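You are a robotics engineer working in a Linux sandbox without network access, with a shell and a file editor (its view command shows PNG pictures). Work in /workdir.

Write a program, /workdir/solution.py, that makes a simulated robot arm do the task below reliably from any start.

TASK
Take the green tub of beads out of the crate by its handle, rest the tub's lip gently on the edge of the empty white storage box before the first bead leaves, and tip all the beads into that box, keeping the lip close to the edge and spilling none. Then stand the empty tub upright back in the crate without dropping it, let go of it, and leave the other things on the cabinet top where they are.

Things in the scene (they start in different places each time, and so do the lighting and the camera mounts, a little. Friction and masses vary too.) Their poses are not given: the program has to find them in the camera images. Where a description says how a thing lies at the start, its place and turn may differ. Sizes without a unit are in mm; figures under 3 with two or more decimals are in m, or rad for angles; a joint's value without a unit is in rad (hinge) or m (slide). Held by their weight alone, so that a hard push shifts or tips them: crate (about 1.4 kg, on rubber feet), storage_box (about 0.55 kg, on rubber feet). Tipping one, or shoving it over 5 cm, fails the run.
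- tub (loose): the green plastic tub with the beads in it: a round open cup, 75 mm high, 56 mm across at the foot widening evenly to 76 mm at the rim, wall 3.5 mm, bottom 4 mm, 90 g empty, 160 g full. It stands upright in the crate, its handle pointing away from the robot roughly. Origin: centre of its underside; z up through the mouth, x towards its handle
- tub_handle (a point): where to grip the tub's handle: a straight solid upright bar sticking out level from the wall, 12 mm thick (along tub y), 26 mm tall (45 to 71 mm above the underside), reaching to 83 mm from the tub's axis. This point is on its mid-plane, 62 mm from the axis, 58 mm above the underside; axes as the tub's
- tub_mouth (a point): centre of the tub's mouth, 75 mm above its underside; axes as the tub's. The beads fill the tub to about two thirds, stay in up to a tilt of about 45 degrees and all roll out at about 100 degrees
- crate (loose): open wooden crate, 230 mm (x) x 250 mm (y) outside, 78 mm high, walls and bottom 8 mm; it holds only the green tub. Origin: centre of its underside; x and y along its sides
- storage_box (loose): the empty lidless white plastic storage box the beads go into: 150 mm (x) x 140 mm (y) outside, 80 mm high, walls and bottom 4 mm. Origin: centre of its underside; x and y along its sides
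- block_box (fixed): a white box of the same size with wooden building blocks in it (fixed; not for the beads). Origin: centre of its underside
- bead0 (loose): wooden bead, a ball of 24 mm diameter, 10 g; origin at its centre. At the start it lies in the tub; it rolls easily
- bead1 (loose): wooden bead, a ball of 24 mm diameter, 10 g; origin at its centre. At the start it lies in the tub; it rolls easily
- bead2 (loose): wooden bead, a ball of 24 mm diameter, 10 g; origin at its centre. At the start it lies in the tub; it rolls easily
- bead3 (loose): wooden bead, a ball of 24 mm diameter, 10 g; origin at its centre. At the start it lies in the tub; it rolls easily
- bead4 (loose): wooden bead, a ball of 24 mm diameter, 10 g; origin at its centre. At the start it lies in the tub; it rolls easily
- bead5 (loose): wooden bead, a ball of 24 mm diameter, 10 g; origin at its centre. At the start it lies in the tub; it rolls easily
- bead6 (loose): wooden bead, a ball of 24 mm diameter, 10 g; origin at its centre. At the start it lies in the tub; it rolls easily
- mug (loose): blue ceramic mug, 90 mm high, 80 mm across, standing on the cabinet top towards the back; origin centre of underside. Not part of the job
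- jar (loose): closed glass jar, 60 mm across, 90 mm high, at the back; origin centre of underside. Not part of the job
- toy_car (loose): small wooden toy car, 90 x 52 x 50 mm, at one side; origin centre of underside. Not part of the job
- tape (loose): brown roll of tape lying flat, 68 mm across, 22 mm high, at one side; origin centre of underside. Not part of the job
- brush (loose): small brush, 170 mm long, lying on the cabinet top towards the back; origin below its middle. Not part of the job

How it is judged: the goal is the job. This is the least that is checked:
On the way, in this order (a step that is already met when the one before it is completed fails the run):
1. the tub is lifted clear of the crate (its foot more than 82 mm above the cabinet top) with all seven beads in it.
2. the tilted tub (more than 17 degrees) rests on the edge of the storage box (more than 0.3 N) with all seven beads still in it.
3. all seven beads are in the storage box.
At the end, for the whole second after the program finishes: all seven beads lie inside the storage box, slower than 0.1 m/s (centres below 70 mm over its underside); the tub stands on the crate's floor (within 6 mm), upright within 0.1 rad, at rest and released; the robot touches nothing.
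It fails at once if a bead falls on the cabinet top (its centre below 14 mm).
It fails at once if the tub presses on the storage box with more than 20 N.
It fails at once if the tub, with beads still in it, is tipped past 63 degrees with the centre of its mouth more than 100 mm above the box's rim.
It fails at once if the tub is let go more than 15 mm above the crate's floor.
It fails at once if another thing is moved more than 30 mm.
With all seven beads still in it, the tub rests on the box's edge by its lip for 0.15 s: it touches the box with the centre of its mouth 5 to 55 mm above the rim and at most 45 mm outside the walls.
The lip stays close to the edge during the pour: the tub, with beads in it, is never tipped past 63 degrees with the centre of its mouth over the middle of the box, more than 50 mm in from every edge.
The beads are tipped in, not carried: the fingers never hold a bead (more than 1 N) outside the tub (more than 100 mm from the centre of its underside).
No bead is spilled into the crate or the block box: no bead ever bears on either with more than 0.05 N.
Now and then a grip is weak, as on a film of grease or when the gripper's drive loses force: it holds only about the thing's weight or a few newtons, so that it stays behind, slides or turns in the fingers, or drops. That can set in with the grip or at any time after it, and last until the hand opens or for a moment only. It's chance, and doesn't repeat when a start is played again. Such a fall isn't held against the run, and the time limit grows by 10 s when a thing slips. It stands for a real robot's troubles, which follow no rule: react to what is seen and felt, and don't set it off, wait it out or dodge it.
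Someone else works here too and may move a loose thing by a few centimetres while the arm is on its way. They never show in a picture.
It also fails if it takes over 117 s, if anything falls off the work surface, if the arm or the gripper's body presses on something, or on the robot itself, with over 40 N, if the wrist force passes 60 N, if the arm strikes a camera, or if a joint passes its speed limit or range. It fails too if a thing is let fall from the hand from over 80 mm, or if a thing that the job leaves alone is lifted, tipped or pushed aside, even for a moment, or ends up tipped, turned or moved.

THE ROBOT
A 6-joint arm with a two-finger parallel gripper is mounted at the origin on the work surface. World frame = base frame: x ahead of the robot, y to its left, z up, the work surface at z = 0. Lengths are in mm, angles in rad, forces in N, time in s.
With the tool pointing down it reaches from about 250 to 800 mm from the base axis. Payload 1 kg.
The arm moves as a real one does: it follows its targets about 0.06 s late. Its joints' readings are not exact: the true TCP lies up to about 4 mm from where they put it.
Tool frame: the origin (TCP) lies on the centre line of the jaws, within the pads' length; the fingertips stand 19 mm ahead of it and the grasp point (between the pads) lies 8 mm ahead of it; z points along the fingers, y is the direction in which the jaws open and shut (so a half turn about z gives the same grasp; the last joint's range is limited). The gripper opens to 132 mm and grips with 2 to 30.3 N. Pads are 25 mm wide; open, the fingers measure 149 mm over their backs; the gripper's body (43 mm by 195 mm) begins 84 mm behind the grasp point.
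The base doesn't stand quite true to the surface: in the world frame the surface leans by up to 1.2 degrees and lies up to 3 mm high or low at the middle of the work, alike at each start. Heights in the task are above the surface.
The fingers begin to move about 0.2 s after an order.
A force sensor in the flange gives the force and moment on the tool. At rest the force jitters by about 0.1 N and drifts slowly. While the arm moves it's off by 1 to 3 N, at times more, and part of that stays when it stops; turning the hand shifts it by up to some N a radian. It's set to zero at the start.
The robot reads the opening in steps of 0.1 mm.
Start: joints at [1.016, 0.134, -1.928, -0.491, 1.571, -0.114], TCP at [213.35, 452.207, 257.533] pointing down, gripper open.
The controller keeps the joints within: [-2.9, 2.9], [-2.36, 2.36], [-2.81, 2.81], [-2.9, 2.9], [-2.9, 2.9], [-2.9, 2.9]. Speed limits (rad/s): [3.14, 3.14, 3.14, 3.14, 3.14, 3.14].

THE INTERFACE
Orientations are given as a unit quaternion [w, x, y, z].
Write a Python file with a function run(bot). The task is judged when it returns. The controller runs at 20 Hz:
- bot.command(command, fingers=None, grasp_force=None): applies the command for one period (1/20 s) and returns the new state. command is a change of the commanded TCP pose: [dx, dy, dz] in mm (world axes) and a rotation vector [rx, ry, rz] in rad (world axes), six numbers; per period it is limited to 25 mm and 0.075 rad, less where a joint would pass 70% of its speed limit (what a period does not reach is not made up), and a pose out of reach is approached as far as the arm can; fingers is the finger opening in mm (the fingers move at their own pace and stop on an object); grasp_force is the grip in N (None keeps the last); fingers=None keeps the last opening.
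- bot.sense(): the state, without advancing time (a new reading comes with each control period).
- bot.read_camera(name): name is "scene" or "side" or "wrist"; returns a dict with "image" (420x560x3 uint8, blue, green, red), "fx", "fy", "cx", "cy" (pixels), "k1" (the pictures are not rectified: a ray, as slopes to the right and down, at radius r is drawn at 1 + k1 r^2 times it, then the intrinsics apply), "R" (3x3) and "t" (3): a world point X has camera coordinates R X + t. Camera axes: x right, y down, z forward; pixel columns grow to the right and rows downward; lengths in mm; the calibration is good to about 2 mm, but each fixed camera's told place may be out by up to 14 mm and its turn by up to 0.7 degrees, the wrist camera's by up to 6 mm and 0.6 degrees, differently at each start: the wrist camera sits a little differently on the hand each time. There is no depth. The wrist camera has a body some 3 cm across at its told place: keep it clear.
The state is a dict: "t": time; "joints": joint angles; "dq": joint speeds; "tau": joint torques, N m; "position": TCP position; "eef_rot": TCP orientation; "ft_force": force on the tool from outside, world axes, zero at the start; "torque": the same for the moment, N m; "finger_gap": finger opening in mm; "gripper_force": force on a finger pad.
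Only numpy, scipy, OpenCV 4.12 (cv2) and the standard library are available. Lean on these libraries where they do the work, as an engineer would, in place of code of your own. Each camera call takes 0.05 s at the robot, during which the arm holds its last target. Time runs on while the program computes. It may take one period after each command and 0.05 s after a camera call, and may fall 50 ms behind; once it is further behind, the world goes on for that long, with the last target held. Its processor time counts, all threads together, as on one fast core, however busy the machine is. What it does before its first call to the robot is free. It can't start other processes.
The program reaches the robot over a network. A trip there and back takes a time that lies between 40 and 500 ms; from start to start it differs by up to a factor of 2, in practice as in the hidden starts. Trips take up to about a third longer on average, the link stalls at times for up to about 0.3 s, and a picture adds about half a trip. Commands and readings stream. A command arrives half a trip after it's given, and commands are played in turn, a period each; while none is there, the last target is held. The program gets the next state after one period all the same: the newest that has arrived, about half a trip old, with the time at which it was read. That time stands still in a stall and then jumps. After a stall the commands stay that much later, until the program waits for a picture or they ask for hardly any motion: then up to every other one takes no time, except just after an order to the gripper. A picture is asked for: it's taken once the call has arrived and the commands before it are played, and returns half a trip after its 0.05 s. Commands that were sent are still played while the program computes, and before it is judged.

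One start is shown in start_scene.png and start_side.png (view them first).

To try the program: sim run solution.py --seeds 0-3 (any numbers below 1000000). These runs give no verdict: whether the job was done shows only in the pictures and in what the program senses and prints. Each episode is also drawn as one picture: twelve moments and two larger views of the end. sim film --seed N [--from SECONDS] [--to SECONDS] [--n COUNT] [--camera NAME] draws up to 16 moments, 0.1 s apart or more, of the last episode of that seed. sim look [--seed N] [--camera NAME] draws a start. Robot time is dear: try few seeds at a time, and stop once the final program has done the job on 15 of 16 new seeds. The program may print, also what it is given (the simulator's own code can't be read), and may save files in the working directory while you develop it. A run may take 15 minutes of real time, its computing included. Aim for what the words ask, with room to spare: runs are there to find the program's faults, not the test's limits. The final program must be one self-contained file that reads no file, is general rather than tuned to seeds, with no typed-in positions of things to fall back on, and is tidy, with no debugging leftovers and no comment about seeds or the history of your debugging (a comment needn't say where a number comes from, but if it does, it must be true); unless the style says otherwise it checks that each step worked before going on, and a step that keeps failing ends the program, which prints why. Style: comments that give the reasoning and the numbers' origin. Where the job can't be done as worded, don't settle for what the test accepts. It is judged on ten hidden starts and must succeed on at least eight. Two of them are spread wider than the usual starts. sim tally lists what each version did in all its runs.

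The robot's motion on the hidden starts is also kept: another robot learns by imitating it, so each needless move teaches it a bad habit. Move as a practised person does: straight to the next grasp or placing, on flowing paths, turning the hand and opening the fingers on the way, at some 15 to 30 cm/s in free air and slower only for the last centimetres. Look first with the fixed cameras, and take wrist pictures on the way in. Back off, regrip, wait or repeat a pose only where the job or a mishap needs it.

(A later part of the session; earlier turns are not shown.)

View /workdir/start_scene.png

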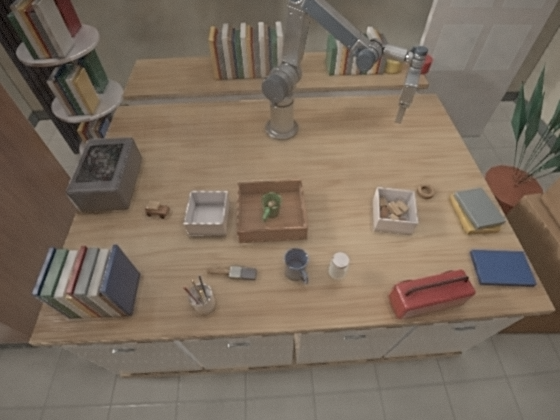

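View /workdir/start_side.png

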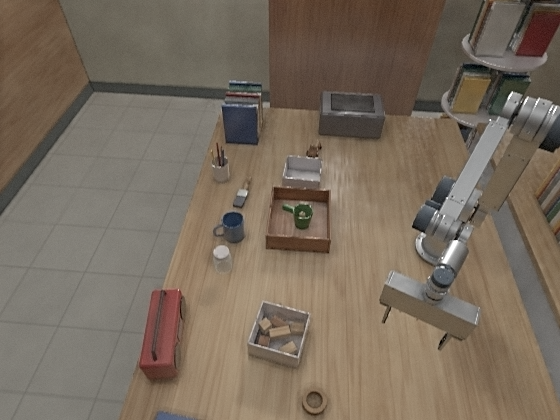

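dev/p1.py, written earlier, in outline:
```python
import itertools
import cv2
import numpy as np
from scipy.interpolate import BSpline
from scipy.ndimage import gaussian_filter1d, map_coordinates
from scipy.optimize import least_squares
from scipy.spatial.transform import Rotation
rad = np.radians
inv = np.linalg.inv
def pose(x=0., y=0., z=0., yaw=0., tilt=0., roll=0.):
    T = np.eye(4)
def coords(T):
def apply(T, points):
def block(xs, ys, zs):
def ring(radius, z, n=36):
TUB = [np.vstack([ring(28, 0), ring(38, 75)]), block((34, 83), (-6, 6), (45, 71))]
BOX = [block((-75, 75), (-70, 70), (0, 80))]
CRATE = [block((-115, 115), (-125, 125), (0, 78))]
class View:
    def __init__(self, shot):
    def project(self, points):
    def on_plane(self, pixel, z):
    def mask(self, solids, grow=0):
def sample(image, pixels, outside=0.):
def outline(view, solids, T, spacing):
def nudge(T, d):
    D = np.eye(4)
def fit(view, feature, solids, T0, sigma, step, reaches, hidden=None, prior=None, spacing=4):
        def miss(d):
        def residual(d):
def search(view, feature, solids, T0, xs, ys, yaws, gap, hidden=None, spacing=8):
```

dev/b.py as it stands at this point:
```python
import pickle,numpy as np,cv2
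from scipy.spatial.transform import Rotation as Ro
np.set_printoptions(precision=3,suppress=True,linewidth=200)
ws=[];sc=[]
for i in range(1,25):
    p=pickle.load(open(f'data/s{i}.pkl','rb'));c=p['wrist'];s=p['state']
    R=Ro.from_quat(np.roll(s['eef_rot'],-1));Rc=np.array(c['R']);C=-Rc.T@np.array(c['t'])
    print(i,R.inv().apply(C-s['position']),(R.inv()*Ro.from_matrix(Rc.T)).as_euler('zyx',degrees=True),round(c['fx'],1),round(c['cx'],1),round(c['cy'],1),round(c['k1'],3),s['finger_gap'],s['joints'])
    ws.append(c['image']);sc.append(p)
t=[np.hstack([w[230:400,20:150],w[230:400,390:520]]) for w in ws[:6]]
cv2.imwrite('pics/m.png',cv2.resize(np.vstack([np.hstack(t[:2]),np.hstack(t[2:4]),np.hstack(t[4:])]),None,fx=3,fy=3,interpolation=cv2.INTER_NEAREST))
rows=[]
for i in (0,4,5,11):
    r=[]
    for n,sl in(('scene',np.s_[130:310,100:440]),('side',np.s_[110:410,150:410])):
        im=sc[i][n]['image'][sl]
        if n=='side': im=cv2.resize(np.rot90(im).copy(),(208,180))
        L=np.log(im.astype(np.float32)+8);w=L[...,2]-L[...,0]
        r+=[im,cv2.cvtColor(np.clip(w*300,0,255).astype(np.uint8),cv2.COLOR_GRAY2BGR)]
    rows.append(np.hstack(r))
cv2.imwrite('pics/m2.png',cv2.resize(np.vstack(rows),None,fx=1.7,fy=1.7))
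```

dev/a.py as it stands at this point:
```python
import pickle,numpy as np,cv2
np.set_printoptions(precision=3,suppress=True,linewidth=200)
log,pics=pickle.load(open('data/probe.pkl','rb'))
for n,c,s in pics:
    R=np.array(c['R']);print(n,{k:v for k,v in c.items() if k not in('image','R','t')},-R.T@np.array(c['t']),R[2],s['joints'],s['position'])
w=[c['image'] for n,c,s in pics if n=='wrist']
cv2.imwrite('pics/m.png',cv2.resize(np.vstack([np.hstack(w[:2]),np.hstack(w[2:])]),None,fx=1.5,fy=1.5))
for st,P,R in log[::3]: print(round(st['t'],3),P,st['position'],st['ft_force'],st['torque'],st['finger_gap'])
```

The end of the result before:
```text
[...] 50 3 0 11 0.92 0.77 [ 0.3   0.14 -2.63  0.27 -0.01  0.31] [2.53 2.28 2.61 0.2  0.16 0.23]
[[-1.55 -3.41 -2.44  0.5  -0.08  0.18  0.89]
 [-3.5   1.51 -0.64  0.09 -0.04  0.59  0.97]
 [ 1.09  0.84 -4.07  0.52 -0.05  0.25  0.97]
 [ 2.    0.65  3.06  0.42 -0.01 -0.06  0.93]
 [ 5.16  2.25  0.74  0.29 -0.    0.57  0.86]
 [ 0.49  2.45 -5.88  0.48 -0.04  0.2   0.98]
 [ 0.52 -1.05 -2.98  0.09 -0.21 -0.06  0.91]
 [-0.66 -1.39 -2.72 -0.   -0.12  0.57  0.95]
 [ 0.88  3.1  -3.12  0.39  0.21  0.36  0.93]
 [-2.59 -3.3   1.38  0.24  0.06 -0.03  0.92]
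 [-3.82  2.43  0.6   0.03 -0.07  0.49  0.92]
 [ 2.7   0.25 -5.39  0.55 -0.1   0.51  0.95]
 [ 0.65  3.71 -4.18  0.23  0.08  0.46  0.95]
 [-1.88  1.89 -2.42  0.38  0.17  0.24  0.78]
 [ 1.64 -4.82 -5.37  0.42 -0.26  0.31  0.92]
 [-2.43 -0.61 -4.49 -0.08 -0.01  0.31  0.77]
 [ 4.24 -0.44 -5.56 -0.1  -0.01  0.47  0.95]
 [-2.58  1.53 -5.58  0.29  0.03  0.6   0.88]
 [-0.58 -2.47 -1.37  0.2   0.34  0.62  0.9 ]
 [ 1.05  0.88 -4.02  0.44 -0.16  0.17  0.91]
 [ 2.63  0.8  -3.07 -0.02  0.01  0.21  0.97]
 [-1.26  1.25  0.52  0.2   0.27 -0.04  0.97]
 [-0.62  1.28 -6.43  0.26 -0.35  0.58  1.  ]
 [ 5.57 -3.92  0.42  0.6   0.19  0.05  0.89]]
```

```bash
cd /workdir; cat > dev/p2.py <<'E'
from p1 import *
AREA = block((230, 680), (-520, 520), (0, 80))
def find_tub(view, region):
    green = ((view.green > 0.12) & (view.mask([region]) > 0)).astype(np.uint8)
    n, labels, stats, centres = cv2.connectedComponentsWithStats(cv2.morphologyEx(green, cv2.MORPH_CLOSE, np.ones((3, 3))))
    return n, labels, stats, centres

def survey(scene, side):
    xs, ys = np.arange(280, 640, 10.), np.arange(-450, 451, 10.)
    out = {}
    sc, sh = search(scene, scene.warm, CRATE, pose(450), xs - 450, ys, rad([-12, 0, 12]), 2.5, spacing=9)
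    a, i = np.unravel_index(sc.argmax(), sc.shape)
    crate, q, _ = fit(scene, scene.warm, CRATE, pose(*(sh[i] + [450, 0, 0]), rad([-12, 0, 12])[a]), [10, 10, 1, .001, .001, .15], .08, (5, 3, 2), spacing=3)
    out['crate'] = crate, q
    yaws = rad([-30, -15, 0, 15, 30, 45])
    sc, sh = search(scene, -np.minimum(scene.warm, np.median(scene.warm[scene.mask([AREA]) > 0])), BOX, pose(450), xs - 450, ys, yaws, 2.5, spacing=7)
    boxes = []
    for _ in range(2):
        a, i = np.unravel_index(sc.argmax(), sc.shape); s=sc.max()
        b, q, _ = fit(scene, -scene.warm, BOX, pose(*(sh[i] + [450, 0, 0]), yaws[a]), [10, 10, 1, .001, .001, .15], .05, (5, 3, 2), spacing=3)
        inside = scene.warm[scene.mask([apply(b, block((-55, 55), (-50, 50), [70]))]) > 0]
        boxes.append((np.percentile(inside, 80), b, q, s))
        sc[:, np.linalg.norm(sh - sh[i], axis=1) < 130] = -9
    boxes.sort(key=lambda b: b[0])
    out['boxes'] = boxes; out['next']=sc.max()
    return out
if __name__ == '__main__':
    import pickle, time
    np.set_printoptions(precision=2, suppress=True, linewidth=200)
    ims=[];res=[]
    for i in range(1, 25):
        p = pickle.load(open(f'data/s{i}.pkl', 'rb')); t = time.process_time()
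        sc, sd = View(p['scene']), View(p['side'])
        o = survey(sc, sd)
        crate=o['crate'][0]
        n,l,st,ce=find_tub(sc,apply(crate,CRATE[0]))
        k=1+st[1:,4].argmax(); c=sc.on_plane(ce[k],55)
        yaws=rad(np.arange(-180,180,15))
        s,sh=search(sc,sc.green,TUB,pose(c[0],c[1],8),np.arange(-24,25,6.),np.arange(-24,25,6.),yaws,1.5,spacing=2)
        a,j=np.unravel_index(s.argmax(),s.shape)
        tub,q,_=fit(sc,sc.green,TUB,pose(*(sh[j]+[c[0],c[1],8]),yaws[a]),[10,10,1,.001,.001,.3],.1,(3,2),spacing=1.5)
        f=lambda T:np.r_[coords(T)[:2],np.degrees(coords(T)[3])].round()
        print(i, 'crate',f(crate),round(o['crate'][1],2),'tub',f(tub),f(inv(crate)@tub),round(q,2),*[(f(b[1]),np.array([b[0],b[2],b[3]])) for b in o['boxes']],round(o['next'],2), round(time.process_time() - t,2))
        res.append((tub,crate,o['boxes'][0][1],o['boxes'][1][1]))
        im=sc.image.copy();draw(im,sc,CRATE,crate);draw(im,sc,TUB,tub,(255,255,0));draw(im,sc,BOX,o['boxes'][0][1],(255,0,0));draw(im,sc,BOX,o['boxes'][1][1]);ims.append(im[120:320,70:510])
    cv2.imwrite('pics/m.png',np.vstack([np.hstack(ims[i:i+4]) for i in range(0,24,4)]))
    pickle.dump(res,open('data/lay.pkl','wb'))
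E
python3 dev/p2.py | sed 's/array//g'
```

View /workdir/pics/m.png

```text
1 crate [522.  94.   5.] 0.51 tub [503.  92.  -9.] [-19.  -1. -14.] 0.9 (([ 584., -265.,   -0.]), ([0.09, 0.91, 0.11])) (([391., 377.,  -3.]), ([0.36, 0.96, 0.09])) 0.04 0.7
2 crate [576. 217.  -6.] 0.46 tub [556. 215.  17.] [-19.  -4.  23.] 1.0 (([440., -92.,  -5.]), ([0.09, 0.96, 0.18])) (([ 474., -367.,  -22.]), ([0.37, 0.96, 0.17])) 0.05 0.55
3 crate [569.  52.   0.] 0.45 tub [548.  49. -11.] [-21.  -3. -11.] 0.92 (([ 514., -252.,   -4.]), ([0.11, 0.98, 0.15])) (([496., 303.,   3.]), ([0.36, 1.  , 0.1 ])) 0.06 0.55
4 crate [507. 184.  -6.] 0.81 tub [488. 190.  17.] [-19.   5.  23.] 1.0 (([ 499., -112.,   -5.]), ([0.1 , 1.  , 0.17])) (([ 385., -312.,  -11.]), ([0.35, 1.  , 0.14])) 0.04 0.56
5 crate [ 565. -205.   -3.] 0.76 tub [ 543. -202.   -6.] [-22.   1.  -3.] 0.98 (([423., 265.,  -5.]), ([0.07, 0.96, 0.14])) (([549.,  88.,   1.]), ([0.37, 0.96, 0.11])) 0.05 0.59
6 crate [ 461. -228.   -2.] 0.82 tub [ 445. -225.  -18.] [-16.   3. -16.] 0.96 (([548., 345.,  -2.]), ([0.11, 1.  , 0.16])) (([646.,  90., -10.]), ([0.39, 0.86, 0.09])) 0.05 0.56
7 crate [ 591. -252.   -4.] 0.76 tub [ 564. -256.   18.] [-27.  -6.  22.] 0.98 (([468.,  -0.,   5.]), ([0.09, 1.  , 0.18])) (([411., 413.,  12.]), ([0.36, 1.  , 0.17])) 0.06 0.58
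8 crate [458. 213.   2.] 0.4 tub [433. 220.  -8.] [-25.   8. -10.] 1.0 (([ 382., -304.,   -1.]), ([0.14, 0.98, 0.14])) (([556., -70., -12.]), ([0.35, 1.  , 0.14])) 0.06 0.56
9 crate [ 449. -255.    3.] 0.75 tub [ 424. -256.   15.] [-25.   0.  12.] 1.0 (([456.,  70.,   5.]), ([0.1 , 0.96, 0.15])) (([543., 274.,   4.]), ([0.37, 1.  , 0.13])) 0.09 0.58
10 crate [ 482. -280.   -5.] 0.64 tub [ 462. -279.  -20.] [-20.  -1. -15.] 0.96 (([441.,  33.,   4.]), ([0.09, 1.  , 0.18])) (([559., 228., -23.]), ([0.37, 1.  , 0.16])) 0.06 0.61
11 crate [445. 348.  -5.] 0.4 tub [419. 345.   3.] [-26.  -5.   8.] 1.0 (([ 461., -347.,   -3.]), ([0.12, 0.92, 0.14])) (([547., -27.,  -8.]), ([0.4 , 0.93, 0.11])) 0.07 0.59
12 crate [ 428. -323.   -2.] 0.81 tub [ 390. -331.   31.] [-37. -10.  34.] 0.78 (([ 527., -114.,   -6.]), ([0.13, 1.  , 0.16])) (([384., 339.,   2.]), ([0.34, 1.  , 0.14])) 0.06 0.58
13 crate [ 482. -167.   -4.] 0.54 tub [ 453. -165.   -0.] [-29.  -0.   4.] 0.96 (([430., 142.,  -5.]), ([0.05, 0.94, 0.16])) (([487., 365.,  21.]), ([0.33, 0.98, 0.15])) 0.05 0.58
14 crate [487. -83.   3.] 0.64 tub [458. -93.  13.] [-30.  -8.  11.] 0.98 (([ 428., -351.,    3.]), ([0.12, 0.91, 0.12])) (([506., 174., -27.]), ([0.35, 1.  , 0.14])) 0.05 0.58
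15 crate [448. 239.  -6.] 0.57 tub [432. 247. -10.] [-17.   6.  -4.] 0.98 (([ 498., -169.,   -2.]), ([0.08, 0.93, 0.13])) (([484.,  28.,  -5.]), ([0.35, 0.98, 0.13])) 0.06 0.57
16 crate [ 394. -342.   -1.] 0.62 tub [ 371. -339.    8.] [-23.   2.  10.] 0.76 (([469., -25.,   5.]), ([0.08, 0.92, 0.16])) (([520., 188.,  -0.]), ([0.39, 0.96, 0.15])) 0.05 0.55
17 crate [509. 289.  -2.] 0.45 tub [498. 276.  -1.] [-10. -14.   1.] 1.0 (([ 458., -341.,    2.]), ([0.1 , 1.  , 0.16])) (([483.,   7., -17.]), ([0.35, 1.  , 0.18])) 0.08 0.6
18 crate [527. 323.  -2.] 0.47 tub [504. 345.   5.] [-24.  22.   8.] 1.0 (([ 489., -330.,    0.]), ([0.1 , 0.95, 0.14])) (([ 586., -104.,   -4.]), ([0.34, 0.98, 0.13])) 0.05 0.56
19 crate [477.  81.  -6.] 0.61 tub [460.  77. -13.] [-16.  -5.  -7.] 0.84 (([ 433., -307.,    1.]), ([0.06, 0.96, 0.16])) (([386., 395.,   0.]), ([0.37, 1.  , 0.13])) 0.12 0.63
20 crate [486. 242.  -1.] 0.46 tub [454. 235.  17.] [-31.  -8.  18.] 1.0 (([ 571., -283.,    4.]), ([0.06, 1.  , 0.17])) (([449., -84., -13.]), ([0.36, 1.  , 0.2 ])) 0.08 0.56
21 crate [ 426. -197.   -6.] 0.81 tub [ 397. -194.  -19.] [-29.  -1. -13.] 0.8 (([417., 335.,  -4.]), ([0.07, 1.  , 0.16])) (([567.,  71.,  13.]), ([0.39, 1.  , 0.17])) 0.05 0.59
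22 crate [ 497. -183.    1.] 0.8 tub [ 473. -195.   -4.] [-25. -11.  -5.] 0.92 (([422., 313.,   4.]), ([0.08, 1.  , 0.15])) (([418., 104.,  16.]), ([0.31, 1.  , 0.17])) 0.04 0.56
23 crate [507. 194.  -5.] 0.48 tub [484. 182.  -4.] [-22. -14.   1.] 0.98 (([608., -59.,  -4.]), ([0.12, 1.  , 0.16])) (([ 383., -377.,    1.]), ([0.36, 1.  , 0.13])) 0.05 0.57
24 crate [412. 313.   0.] 0.44 tub [384. 323.  -4.] [-28.  10.  -4.] 0.98 (([530.,  56.,  -5.]), ([0.06, 1.  , 0.18])) (([ 614., -168.,   15.]), ([0.36, 0.9 , 0.15])) 0.06 0.62
```

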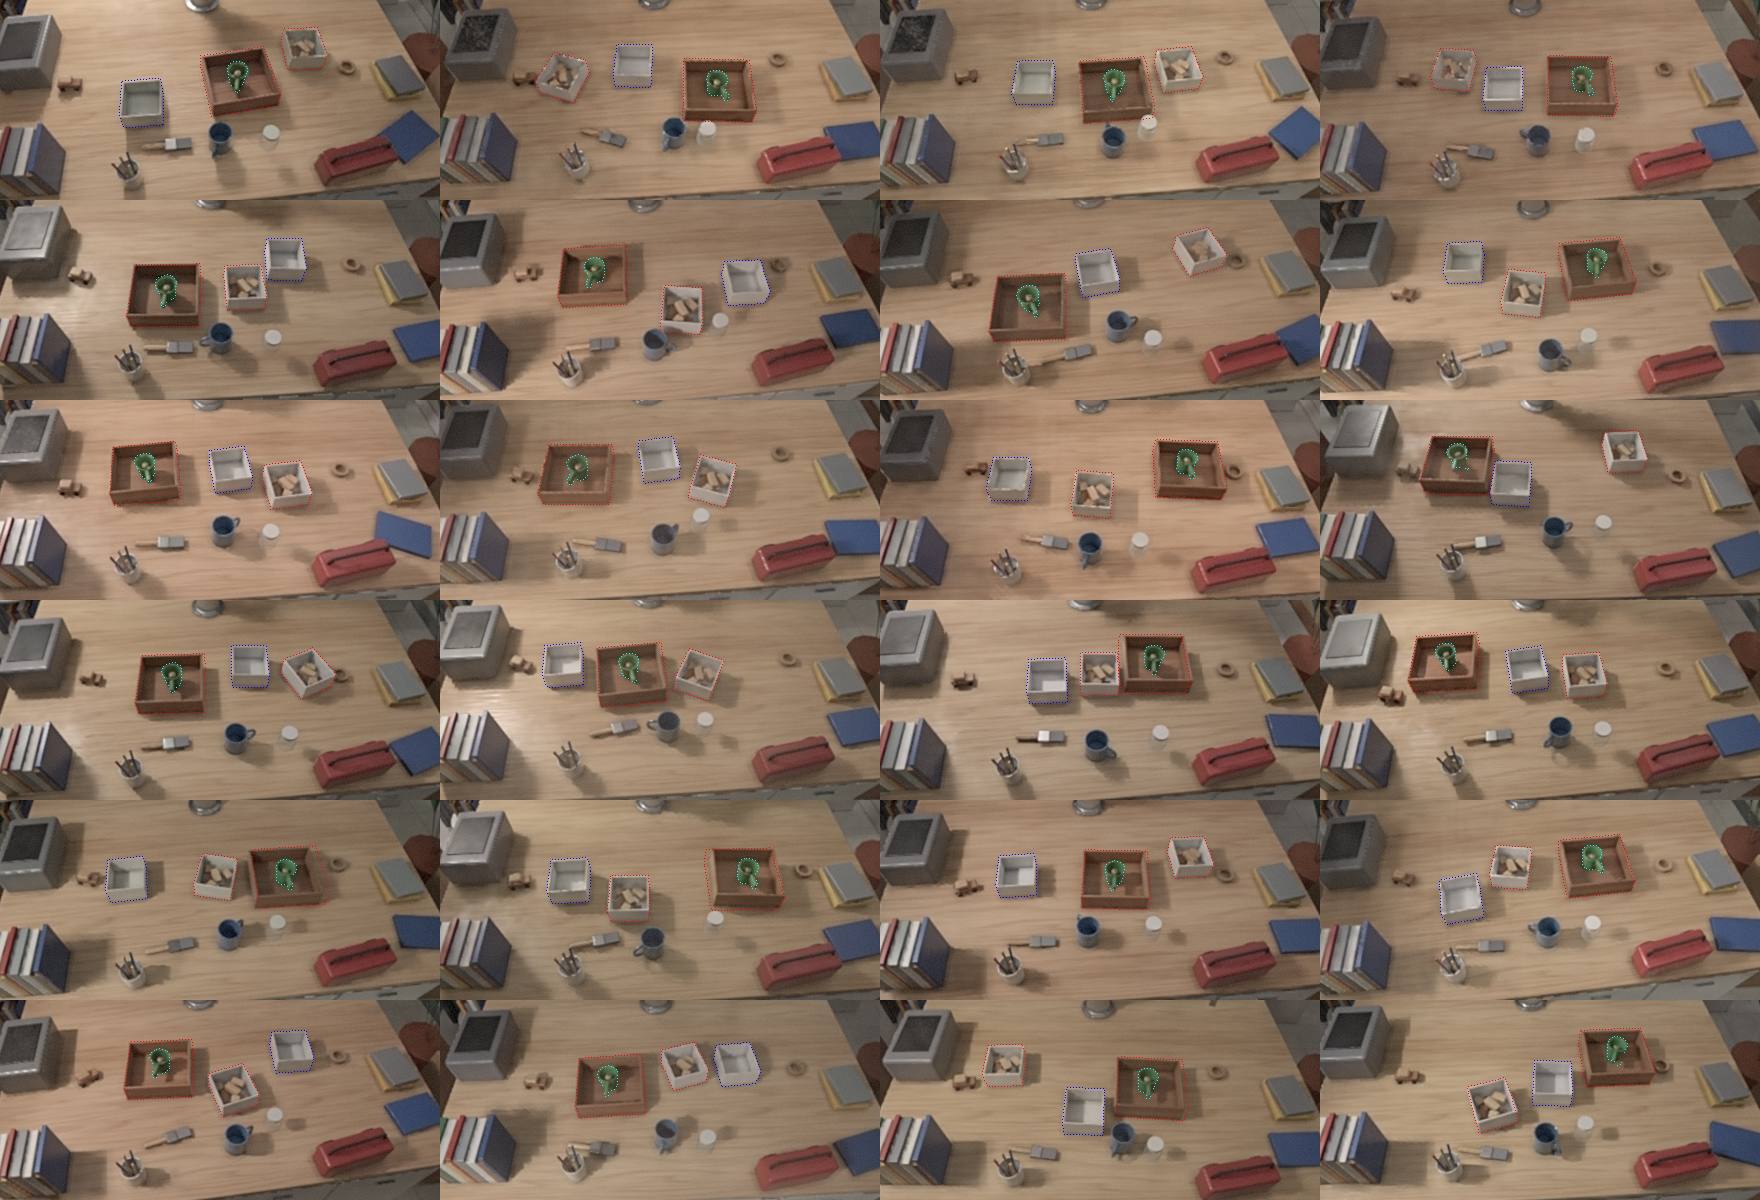

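```bash
cd /workdir; cat > dev/k2.py <<'E'
from p2 import *
import pickle
np.set_printoptions(precision=2,suppress=True,linewidth=220)
DOWN=np.diag([1.,-1,-1,1])
def joints(T):
    W=T[:3,3]-196.6*T[:3,2]
    q1=np.arctan2(W[1],W[0])-np.arcsin(min(1,56.76/np.hypot(*W[:2])))
    Z=Rotation.from_euler('z',-q1)
    phi,b,c=(Z*Rotation.from_matrix((T@DOWN)[:3,:3])).as_euler('YXZ')
    w=Z.apply(W);r=w[0]-156.16*np.cos(phi);h=w[2]-250.78+156.16*np.sin(phi)
    e=np.arccos(np.clip((r*r+h*h-362.87**2-331.33**2)/(2*362.87*331.33),-1,1))
    q2=np.arctan2(r,h)-np.arctan2(331.33*np.sin(e),362.87+331.33*np.cos(e))
    return np.array([q1,q2,-e,phi+np.pi/2-q2-e,b+np.pi/2,-c]),h+250.78
if __name__=='__main__':
  res=pickle.load(open('data/lay.pkl','rb'))
  for th in (45,):
    G=pose(62,0,58,0,-rad(th))@DOWN@pose(z=-8)
    for i,(tub,crate,box,bb) in enumerate(res):
        out=[]
        for w,half in((0,75),(90,70),(-90,70),(180,75)):
            E=box@pose(yaw=rad(w))@pose(half,0,80)
            q=[joints(E@pose(z=z,tilt=rad(t))@pose(36.4,0,-63)@G) for t,z in((25,40),(38,0),(75,0),(108,0))]
            Q=np.array([a for a,_ in q]);out.append(f"{w}: q3 {Q[:,2].min():.2f} q4 {Q[:,3].min():.2f} q5 {np.abs(Q[:,4]-1.57).max():.2f} q6 {np.abs(Q[:,5]).max():.2f} z{min(h for _,h in q):.0f}")
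        print(i+1,coords(box)[:2].round(),joints(tub@G)[0][2:4],' | '.join(out))
  ims=[]
  for i in (2,8,12,16,17,21):
    p = pickle.load(open(f'data/s{i}.pkl', 'rb'));v=View(p['scene']);tub,crate,_,_=res[i-1]
    c=v.project(crate[:3,3]).astype(int);sl=np.s_[(c[1]-50)*5:(c[1]+35)*5,(c[0]-50)*5:(c[0]+50)*5]
    a=cv2.resize(v.image,None,fx=5,fy=5);draw(a,v,CRATE,crate,k=5)
    g=lambda m:cv2.cvtColor(cv2.resize(np.clip(m,0,255).astype(np.uint8),None,fx=5,fy=5),cv2.COLOR_GRAY2BGR)[sl]
    ims.append(np.vstack([a[sl],g(v.warm*250),g(v.green*250+128)]))
  cv2.imwrite('pics/m.png',np.hstack(ims[:4]))
E
python3 dev/k2.py
```

View /workdir/pics/m.png

```text
1 [ 584. -265.] [-1.05  0.34] 0: q3 -1.73 q4 -2.18 q5 0.56 q6 0.45 z136 | 90: q3 -1.78 q4 -0.80 q5 0.77 q6 2.63 z335 | -90: q3 -1.67 q4 -1.56 q5 1.01 q6 1.00 z188 | 180: q3 -2.29 q4 -1.29 q5 0.38 q6 2.94 z310
2 [440. -92.] [-0.08  0.85] 0: q3 -2.36 q4 -2.83 q5 0.30 q6 0.20 z131 | 90: q3 -2.20 q4 -0.87 q5 0.89 q6 2.47 z343 | -90: q3 -2.25 q4 -1.08 q5 1.09 q6 1.72 z289 | 180: q3 -2.93 q4 -1.48 q5 0.16 q6 3.06 z302
3 [ 514. -252.] [-0.78  0.48] 0: q3 -1.97 q4 -2.37 q5 0.54 q6 0.42 z135 | 90: q3 -1.97 q4 -0.85 q5 0.77 q6 2.62 z336 | -90: q3 -1.93 q4 -1.60 q5 1.04 q6 1.07 z200 | 180: q3 -2.51 q4 -1.37 q5 0.35 q6 2.96 z310
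4 [ 499. -112.] [-0.92  0.41] 0: q3 -2.17 q4 -2.62 q5 0.30 q6 0.22 z131 | 90: q3 -2.02 q4 -0.82 q5 0.90 q6 2.44 z342 | -90: q3 -2.08 q4 -1.02 q5 1.10 q6 1.61 z274 | 180: q3 -2.76 q4 -1.54 q5 0.18 q6 3.05 z301
5 [423. 265.] [-0.52  0.6 ] 0: q3 -2.16 q4 -2.49 q5 0.61 q6 0.46 z138 | 90: q3 -2.28 q4 -1.86 q5 1.04 q6 1.06 z200 | -90: q3 -2.37 q4 -0.98 q5 0.72 q6 2.67 z337 | 180: q3 -2.58 q4 -1.33 q5 0.37 q6 2.94 z315
6 [548. 345.] [-1.09  0.32] 0: q3 -1.65 q4 -2.13 q5 0.54 q6 0.44 z136 | 90: q3 -1.74 q4 -1.58 q5 1.02 q6 1.01 z191 | -90: q3 -1.90 q4 -0.83 q5 0.77 q6 2.62 z336 | 180: q3 -2.18 q4 -1.26 q5 0.37 q6 2.94 z309
7 [468.  -0.] [-0.61  0.45] 0: q3 -2.30 q4 -2.77 q5 0.27 q6 0.19 z130 | 90: q3 -2.15 q4 -0.85 q5 0.91 q6 2.43 z343 | -90: q3 -2.19 q4 -1.04 q5 1.09 q6 1.75 z293 | 180: q3 -2.89 q4 -1.54 q5 0.15 q6 3.07 z300
8 [ 382. -304.] [-1.3   0.19] 0: q3 -2.27 q4 -2.37 q5 0.85 q6 0.69 z154 | 90: q3 -2.42 q4 -1.11 q5 0.56 q6 2.82 z331 | -90: q3 -2.20 q4 -2.26 q5 0.88 q6 0.73 z158 | 180: q3 -2.59 q4 -1.12 q5 0.54 q6 2.83 z331
9 [456.  70.] [-1.39  0.04] 0: q3 -2.31 q4 -2.81 q5 0.08 q6 0.06 z129 | 90: q3 -2.19 q4 -0.80 q5 0.99 q6 2.26 z346 | -90: q3 -2.20 q4 -0.92 q5 1.05 q6 2.04 z331 | 180: q3 -2.91 q4 -1.61 q5 0.05 q6 3.12 z297
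10 [441.  33.] [-0.84  0.44] 0: q3 -2.37 q4 -2.87 q5 0.16 q6 0.11 z129 | 90: q3 -2.24 q4 -0.84 q5 0.95 q6 2.35 z345 | -90: q3 -2.26 q4 -0.99 q5 1.07 q6 1.96 z321 | 180: q3 -2.96 q4 -1.55 q5 0.09 q6 3.10 z298
11 [ 461. -347.] [-1.02  0.32] 0: q3 -1.96 q4 -2.22 q5 0.76 q6 0.63 z146 | 90: q3 -2.13 q4 -1.02 q5 0.62 q6 2.77 z332 | -90: q3 -1.90 q4 -1.98 q5 0.90 q6 0.80 z162 | 180: q3 -2.39 q4 -1.19 q5 0.50 q6 2.86 z323
12 [ 527. -114.] [-1.66 -0.32] 0: q3 -2.08 q4 -2.55 q5 0.26 q6 0.19 z130 | 90: q3 -1.92 q4 -0.78 q5 0.93 q6 2.40 z342 | -90: q3 -1.98 q4 -0.96 q5 1.10 q6 1.65 z279 | 180: q3 -2.69 q4 -1.55 q5 0.16 q6 3.06 z300
13 [430. 142.] [-1.22  0.23] 0: q3 -2.31 q4 -2.76 q5 0.35 q6 0.25 z132 | 90: q3 -2.38 q4 -1.13 q5 1.10 q6 1.65 z279 | -90: q3 -2.34 q4 -0.92 q5 0.87 q6 2.50 z342 | 180: q3 -2.83 q4 -1.50 q5 0.20 q6 3.04 z304
14 [ 428. -351.] [-1.33  0.17] 0: q3 -2.06 q4 -2.12 q5 0.89 q6 0.77 z160 | 90: q3 -2.31 q4 -1.16 q5 0.51 q6 2.85 z324 | -90: q3 -1.98 q4 -2.20 q5 0.79 q6 0.65 z149 | 180: q3 -2.36 q4 -1.08 q5 0.61 q6 2.78 z332
15 [ 498. -169.] [-1.28  0.19] 0: q3 -2.13 q4 -2.54 q5 0.46 q6 0.34 z134 | 90: q3 -2.06 q4 -0.87 q5 0.82 q6 2.57 z339 | -90: q3 -2.08 q4 -1.44 q5 1.08 q6 1.28 z229 | 180: q3 -2.68 q4 -1.45 q5 0.28 q6 2.99 z307
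16 [469. -25.] [-1.42 -0.  ] 0: q3 -2.30 q4 -2.76 q5 0.32 q6 0.23 z131 | 90: q3 -2.15 q4 -0.87 q5 0.88 q6 2.48 z342 | -90: q3 -2.21 q4 -1.08 q5 1.10 q6 1.65 z279 | 180: q3 -2.88 q4 -1.51 q5 0.18 q6 3.05 z302
17 [ 458. -341.] [-0.76  0.47] 0: q3 -1.99 q4 -2.16 q5 0.83 q6 0.70 z152 | 90: q3 -2.20 q4 -1.09 q5 0.57 q6 2.81 z328 | -90: q3 -1.92 q4 -2.09 q5 0.85 q6 0.73 z154 | 180: q3 -2.36 q4 -1.13 q5 0.56 q6 2.82 z328
18 [ 489. -330.] [-0.3  0.7] 0: q3 -1.92 q4 -2.19 q5 0.75 q6 0.62 z146 | 90: q3 -2.09 q4 -1.00 q5 0.63 q6 2.76 z332 | -90: q3 -1.86 q4 -1.94 q5 0.91 q6 0.81 z163 | 180: q3 -2.35 q4 -1.19 q5 0.50 q6 2.86 z322
19 [ 433. -307.] [-1.3   0.22] 0: q3 -2.12 q4 -2.30 q5 0.81 q6 0.66 z150 | 90: q3 -2.29 q4 -1.08 q5 0.59 q6 2.80 z331 | -90: q3 -2.06 q4 -2.13 q5 0.89 q6 0.76 z160 | 180: q3 -2.50 q4 -1.17 q5 0.52 q6 2.84 z327
20 [ 571. -283.] [-1.01  0.37] 0: q3 -1.74 q4 -2.12 q5 0.67 q6 0.56 z141 | 90: q3 -1.89 q4 -0.90 q5 0.69 q6 2.71 z333 | -90: q3 -1.69 q4 -1.75 q5 0.94 q6 0.88 z170 | 180: q3 -2.25 q4 -1.21 q5 0.46 q6 2.89 z317
21 [417. 335.] [-1.37  0.19] 0: q3 -2.04 q4 -2.32 q5 0.71 q6 0.57 z143 | 90: q3 -2.14 q4 -2.03 q5 0.97 q6 0.87 z175 | -90: q3 -2.35 q4 -1.01 q5 0.66 q6 2.74 z334 | 180: q3 -2.42 q4 -1.24 q5 0.45 q6 2.89 z320
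22 [422. 313.] [-1.06  0.32] 0: q3 -2.08 q4 -2.46 q5 0.53 q6 0.41 z135 | 90: q3 -2.19 q4 -1.68 q5 1.06 q6 1.15 z212 | -90: q3 -2.25 q4 -0.93 q5 0.77 q6 2.62 z338 | 180: q3 -2.55 q4 -1.38 q5 0.33 q6 2.97 z310
23 [608. -59.] [-1.06  0.33] 0: q3 -1.84 q4 -2.37 q5 0.14 q6 0.11 z130 | 90: q3 -1.67 q4 -0.64 q5 1.00 q6 2.24 z343 | -90: q3 -1.69 q4 -0.77 q5 1.09 q6 1.79 z298 | 180: q3 -2.48 q4 -1.51 q5 0.09 q6 3.09 z297
24 [530.  56.] [-1.31  0.16] 0: q3 -2.09 q4 -2.57 q5 0.11 q6 0.08 z129 | 90: q3 -1.99 q4 -0.86 q5 1.07 q6 1.94 z318 | -90: q3 -1.99 q4 -0.78 q5 1.00 q6 2.23 z345 | 180: q3 -2.69 q4 -1.59 q5 0.07 q6 3.11 z297
```

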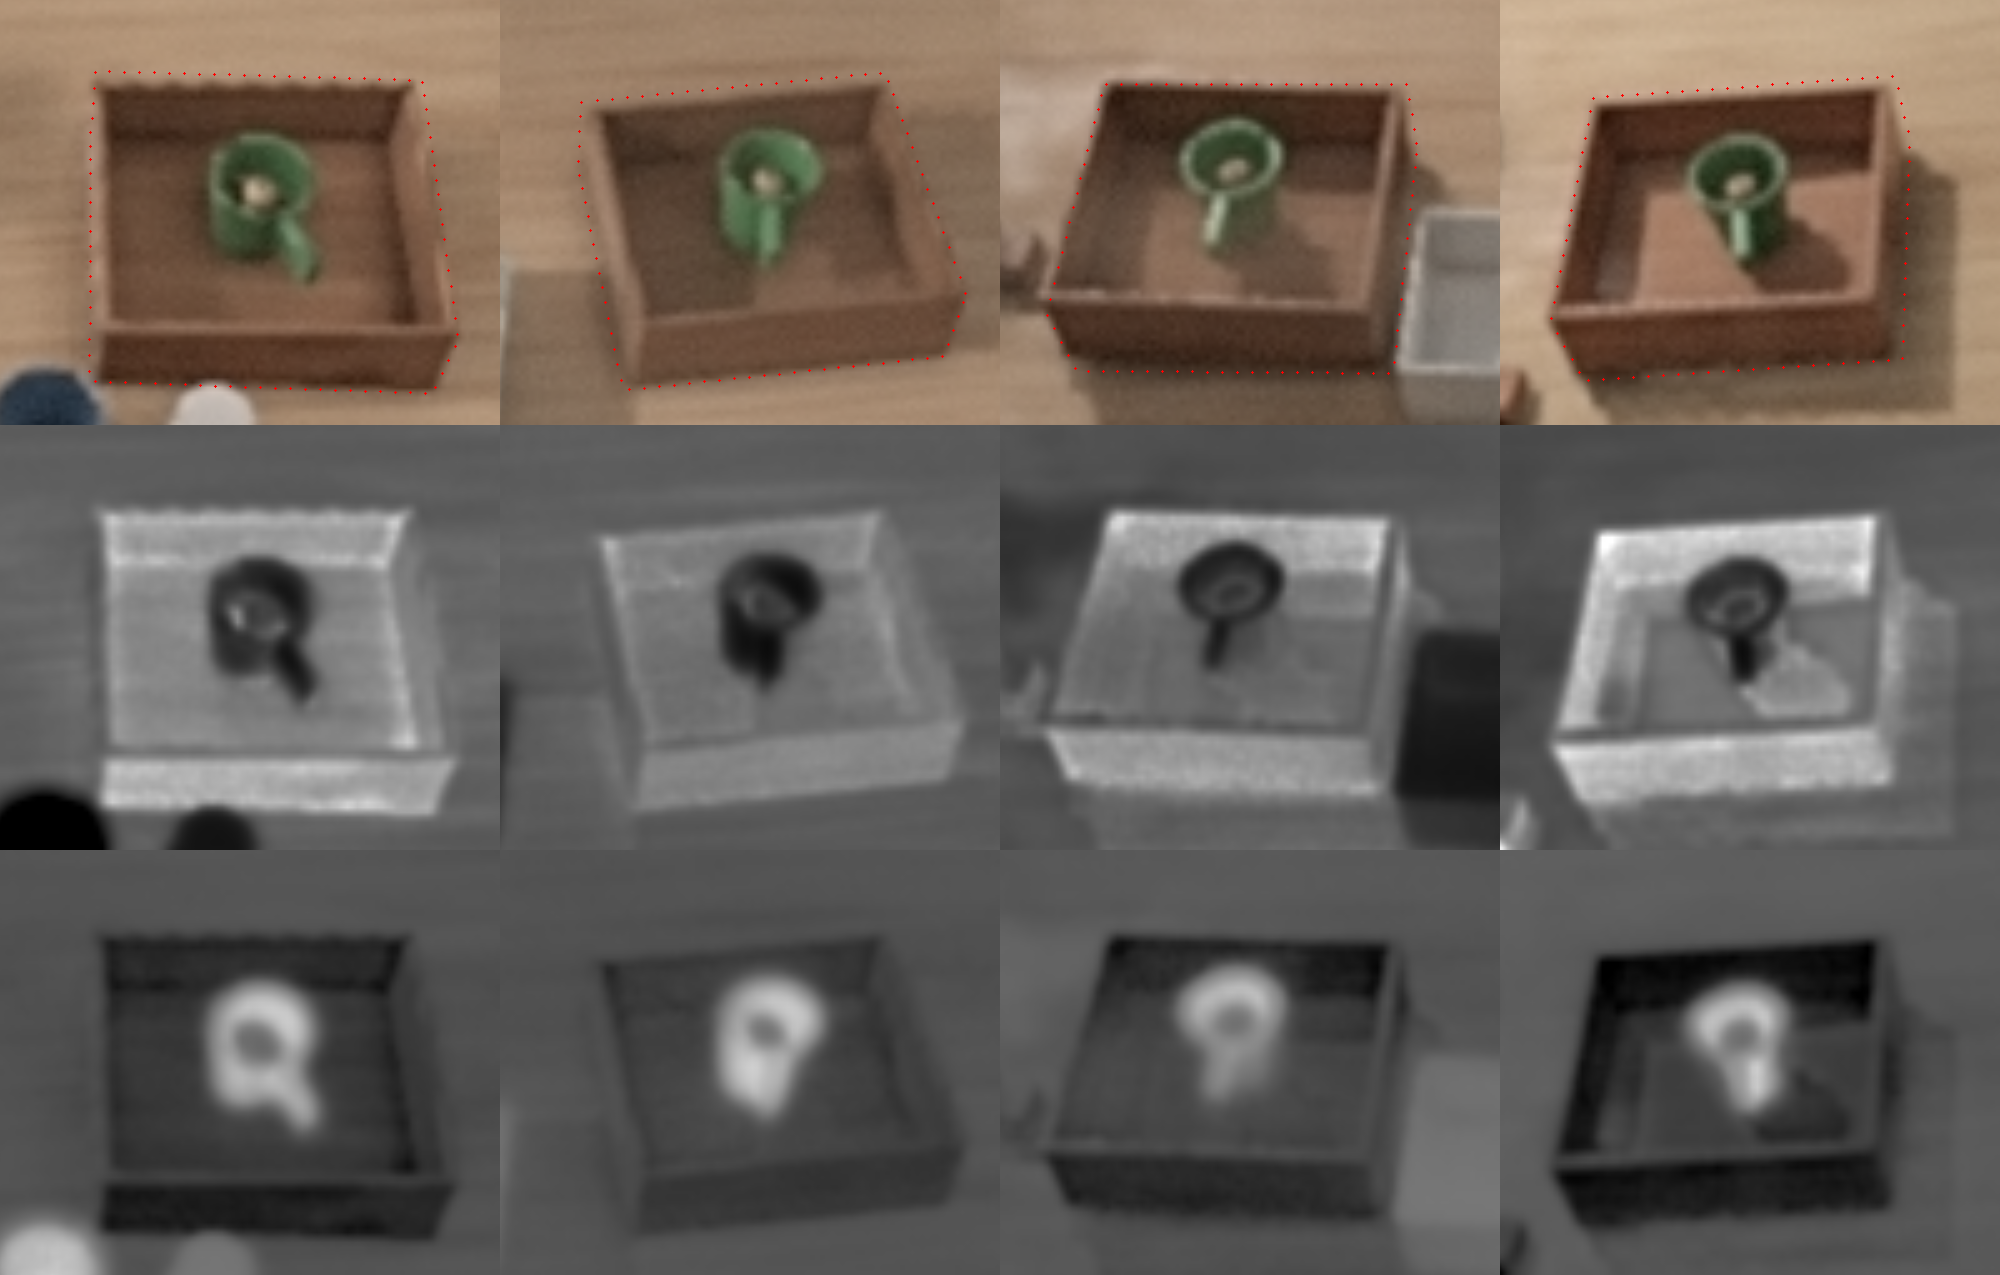

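```bash
cd /workdir; cat > dev/probe2.py <<'E'
import sys;sys.path.insert(0,'/workdir/dev')
from k2 import *
def run(bot):
    s=bot.sense();cur=np.eye(4);cur[:3,:3]=Rotation.from_quat(np.roll(s['eef_rot'],-1)).as_matrix();cur[:3,3]=s['position']
    c=coords(cur@DOWN);ims=[]
    def go(t,T):
        nonlocal c,cur
        n=int(T*20);c0=c;t=np.array(t,float)
        for i in range(1,n+1):
            u=i/n;u=u*u*(3-2*u);c=c0+(t-c0)*u;N=pose(*c)@DOWN
            s=bot.command([*(N-cur)[:3,3],*Rotation.from_matrix(N[:3,:3]@cur[:3,:3].T).as_rotvec()],fingers=12);cur=N
        for i in range(4): bot.command([0]*6)
        a=[bot.read_camera(n)['image'] for n in('scene','side')];s=bot.sense()
        print(s['joints'],joints(cur),s['position']-cur[:3,3],s['tau']);ims.append(np.hstack([a[0][:220,200:500],a[1][100:420,260:][::1][50:270]]))
    az=1.25;P=lambda r,z,yaw,t:[r*np.cos(az),r*np.sin(az),z,az+yaw,rad(t),0]
    go(P(500,185,0,45),1.5)
    go(P(490,185,0,63),1)
    go(P(480,185,0,72),1)
    go(P(270,220,0,0),2)
    cv2.imwrite('/workdir/pics/m.png',cv2.resize(np.vstack([np.hstack(ims[:2]),np.hstack(ims[2:])]),None,fx=1.6,fy=1.6))
E
sim run dev/probe2.py --seeds 7
```

View /workdir/pics/m.png

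```text
seed 7: ran (10.94 s)
  peaks (forces smoothed over 0.04 s; joint_speed as a share of its limit): {'wrist_N': 1.36, 'joint_speed': 0.7}
  printed:
    [ 1.09  0.63 -2.41 -2.25  1.68 -0.11] (array([ 1.09,  0.63, -2.42, -2.25,  1.68, -0.11]), np.float64(214.28862297974393)) [0.34 0.53 1.35] [ 4.13 -9.94  1.36 -2.65  0.41  0.33]
    [ 1.07  0.95 -2.36 -2.84  1.73 -0.08] (array([ 1.07,  0.95, -2.37, -2.84,  1.73, -0.08]), np.float64(135.59419504974218)) [0.23 0.36 0.12] [ -3.8  -25.65   3.09  -2.2    0.41   0.25]
    [ 1.07  0.98 -2.27 -2.9   1.74 -0.06] (array([ 1.06,  1.09, -2.31, -3.08,  1.76, -0.06]), np.float64(97.51142767294957)) [10.52 27.38 20.28] [  4.19 -25.31   1.23  -1.83   0.31   0.31]
    [ 1.06 -0.44 -2.46 -0.45  1.57 -0.19] (array([ 1.04, -0.56, -2.57, -0.44,  1.57, -0.21]), np.float64(416.59999999999997)) [12.49 33.15 19.36] [ 4.    6.31 13.06 -1.03 -0.27 -0.26]
seed 7 drawn, picture: /workdir/pics/film_26_7.png
1 run
```

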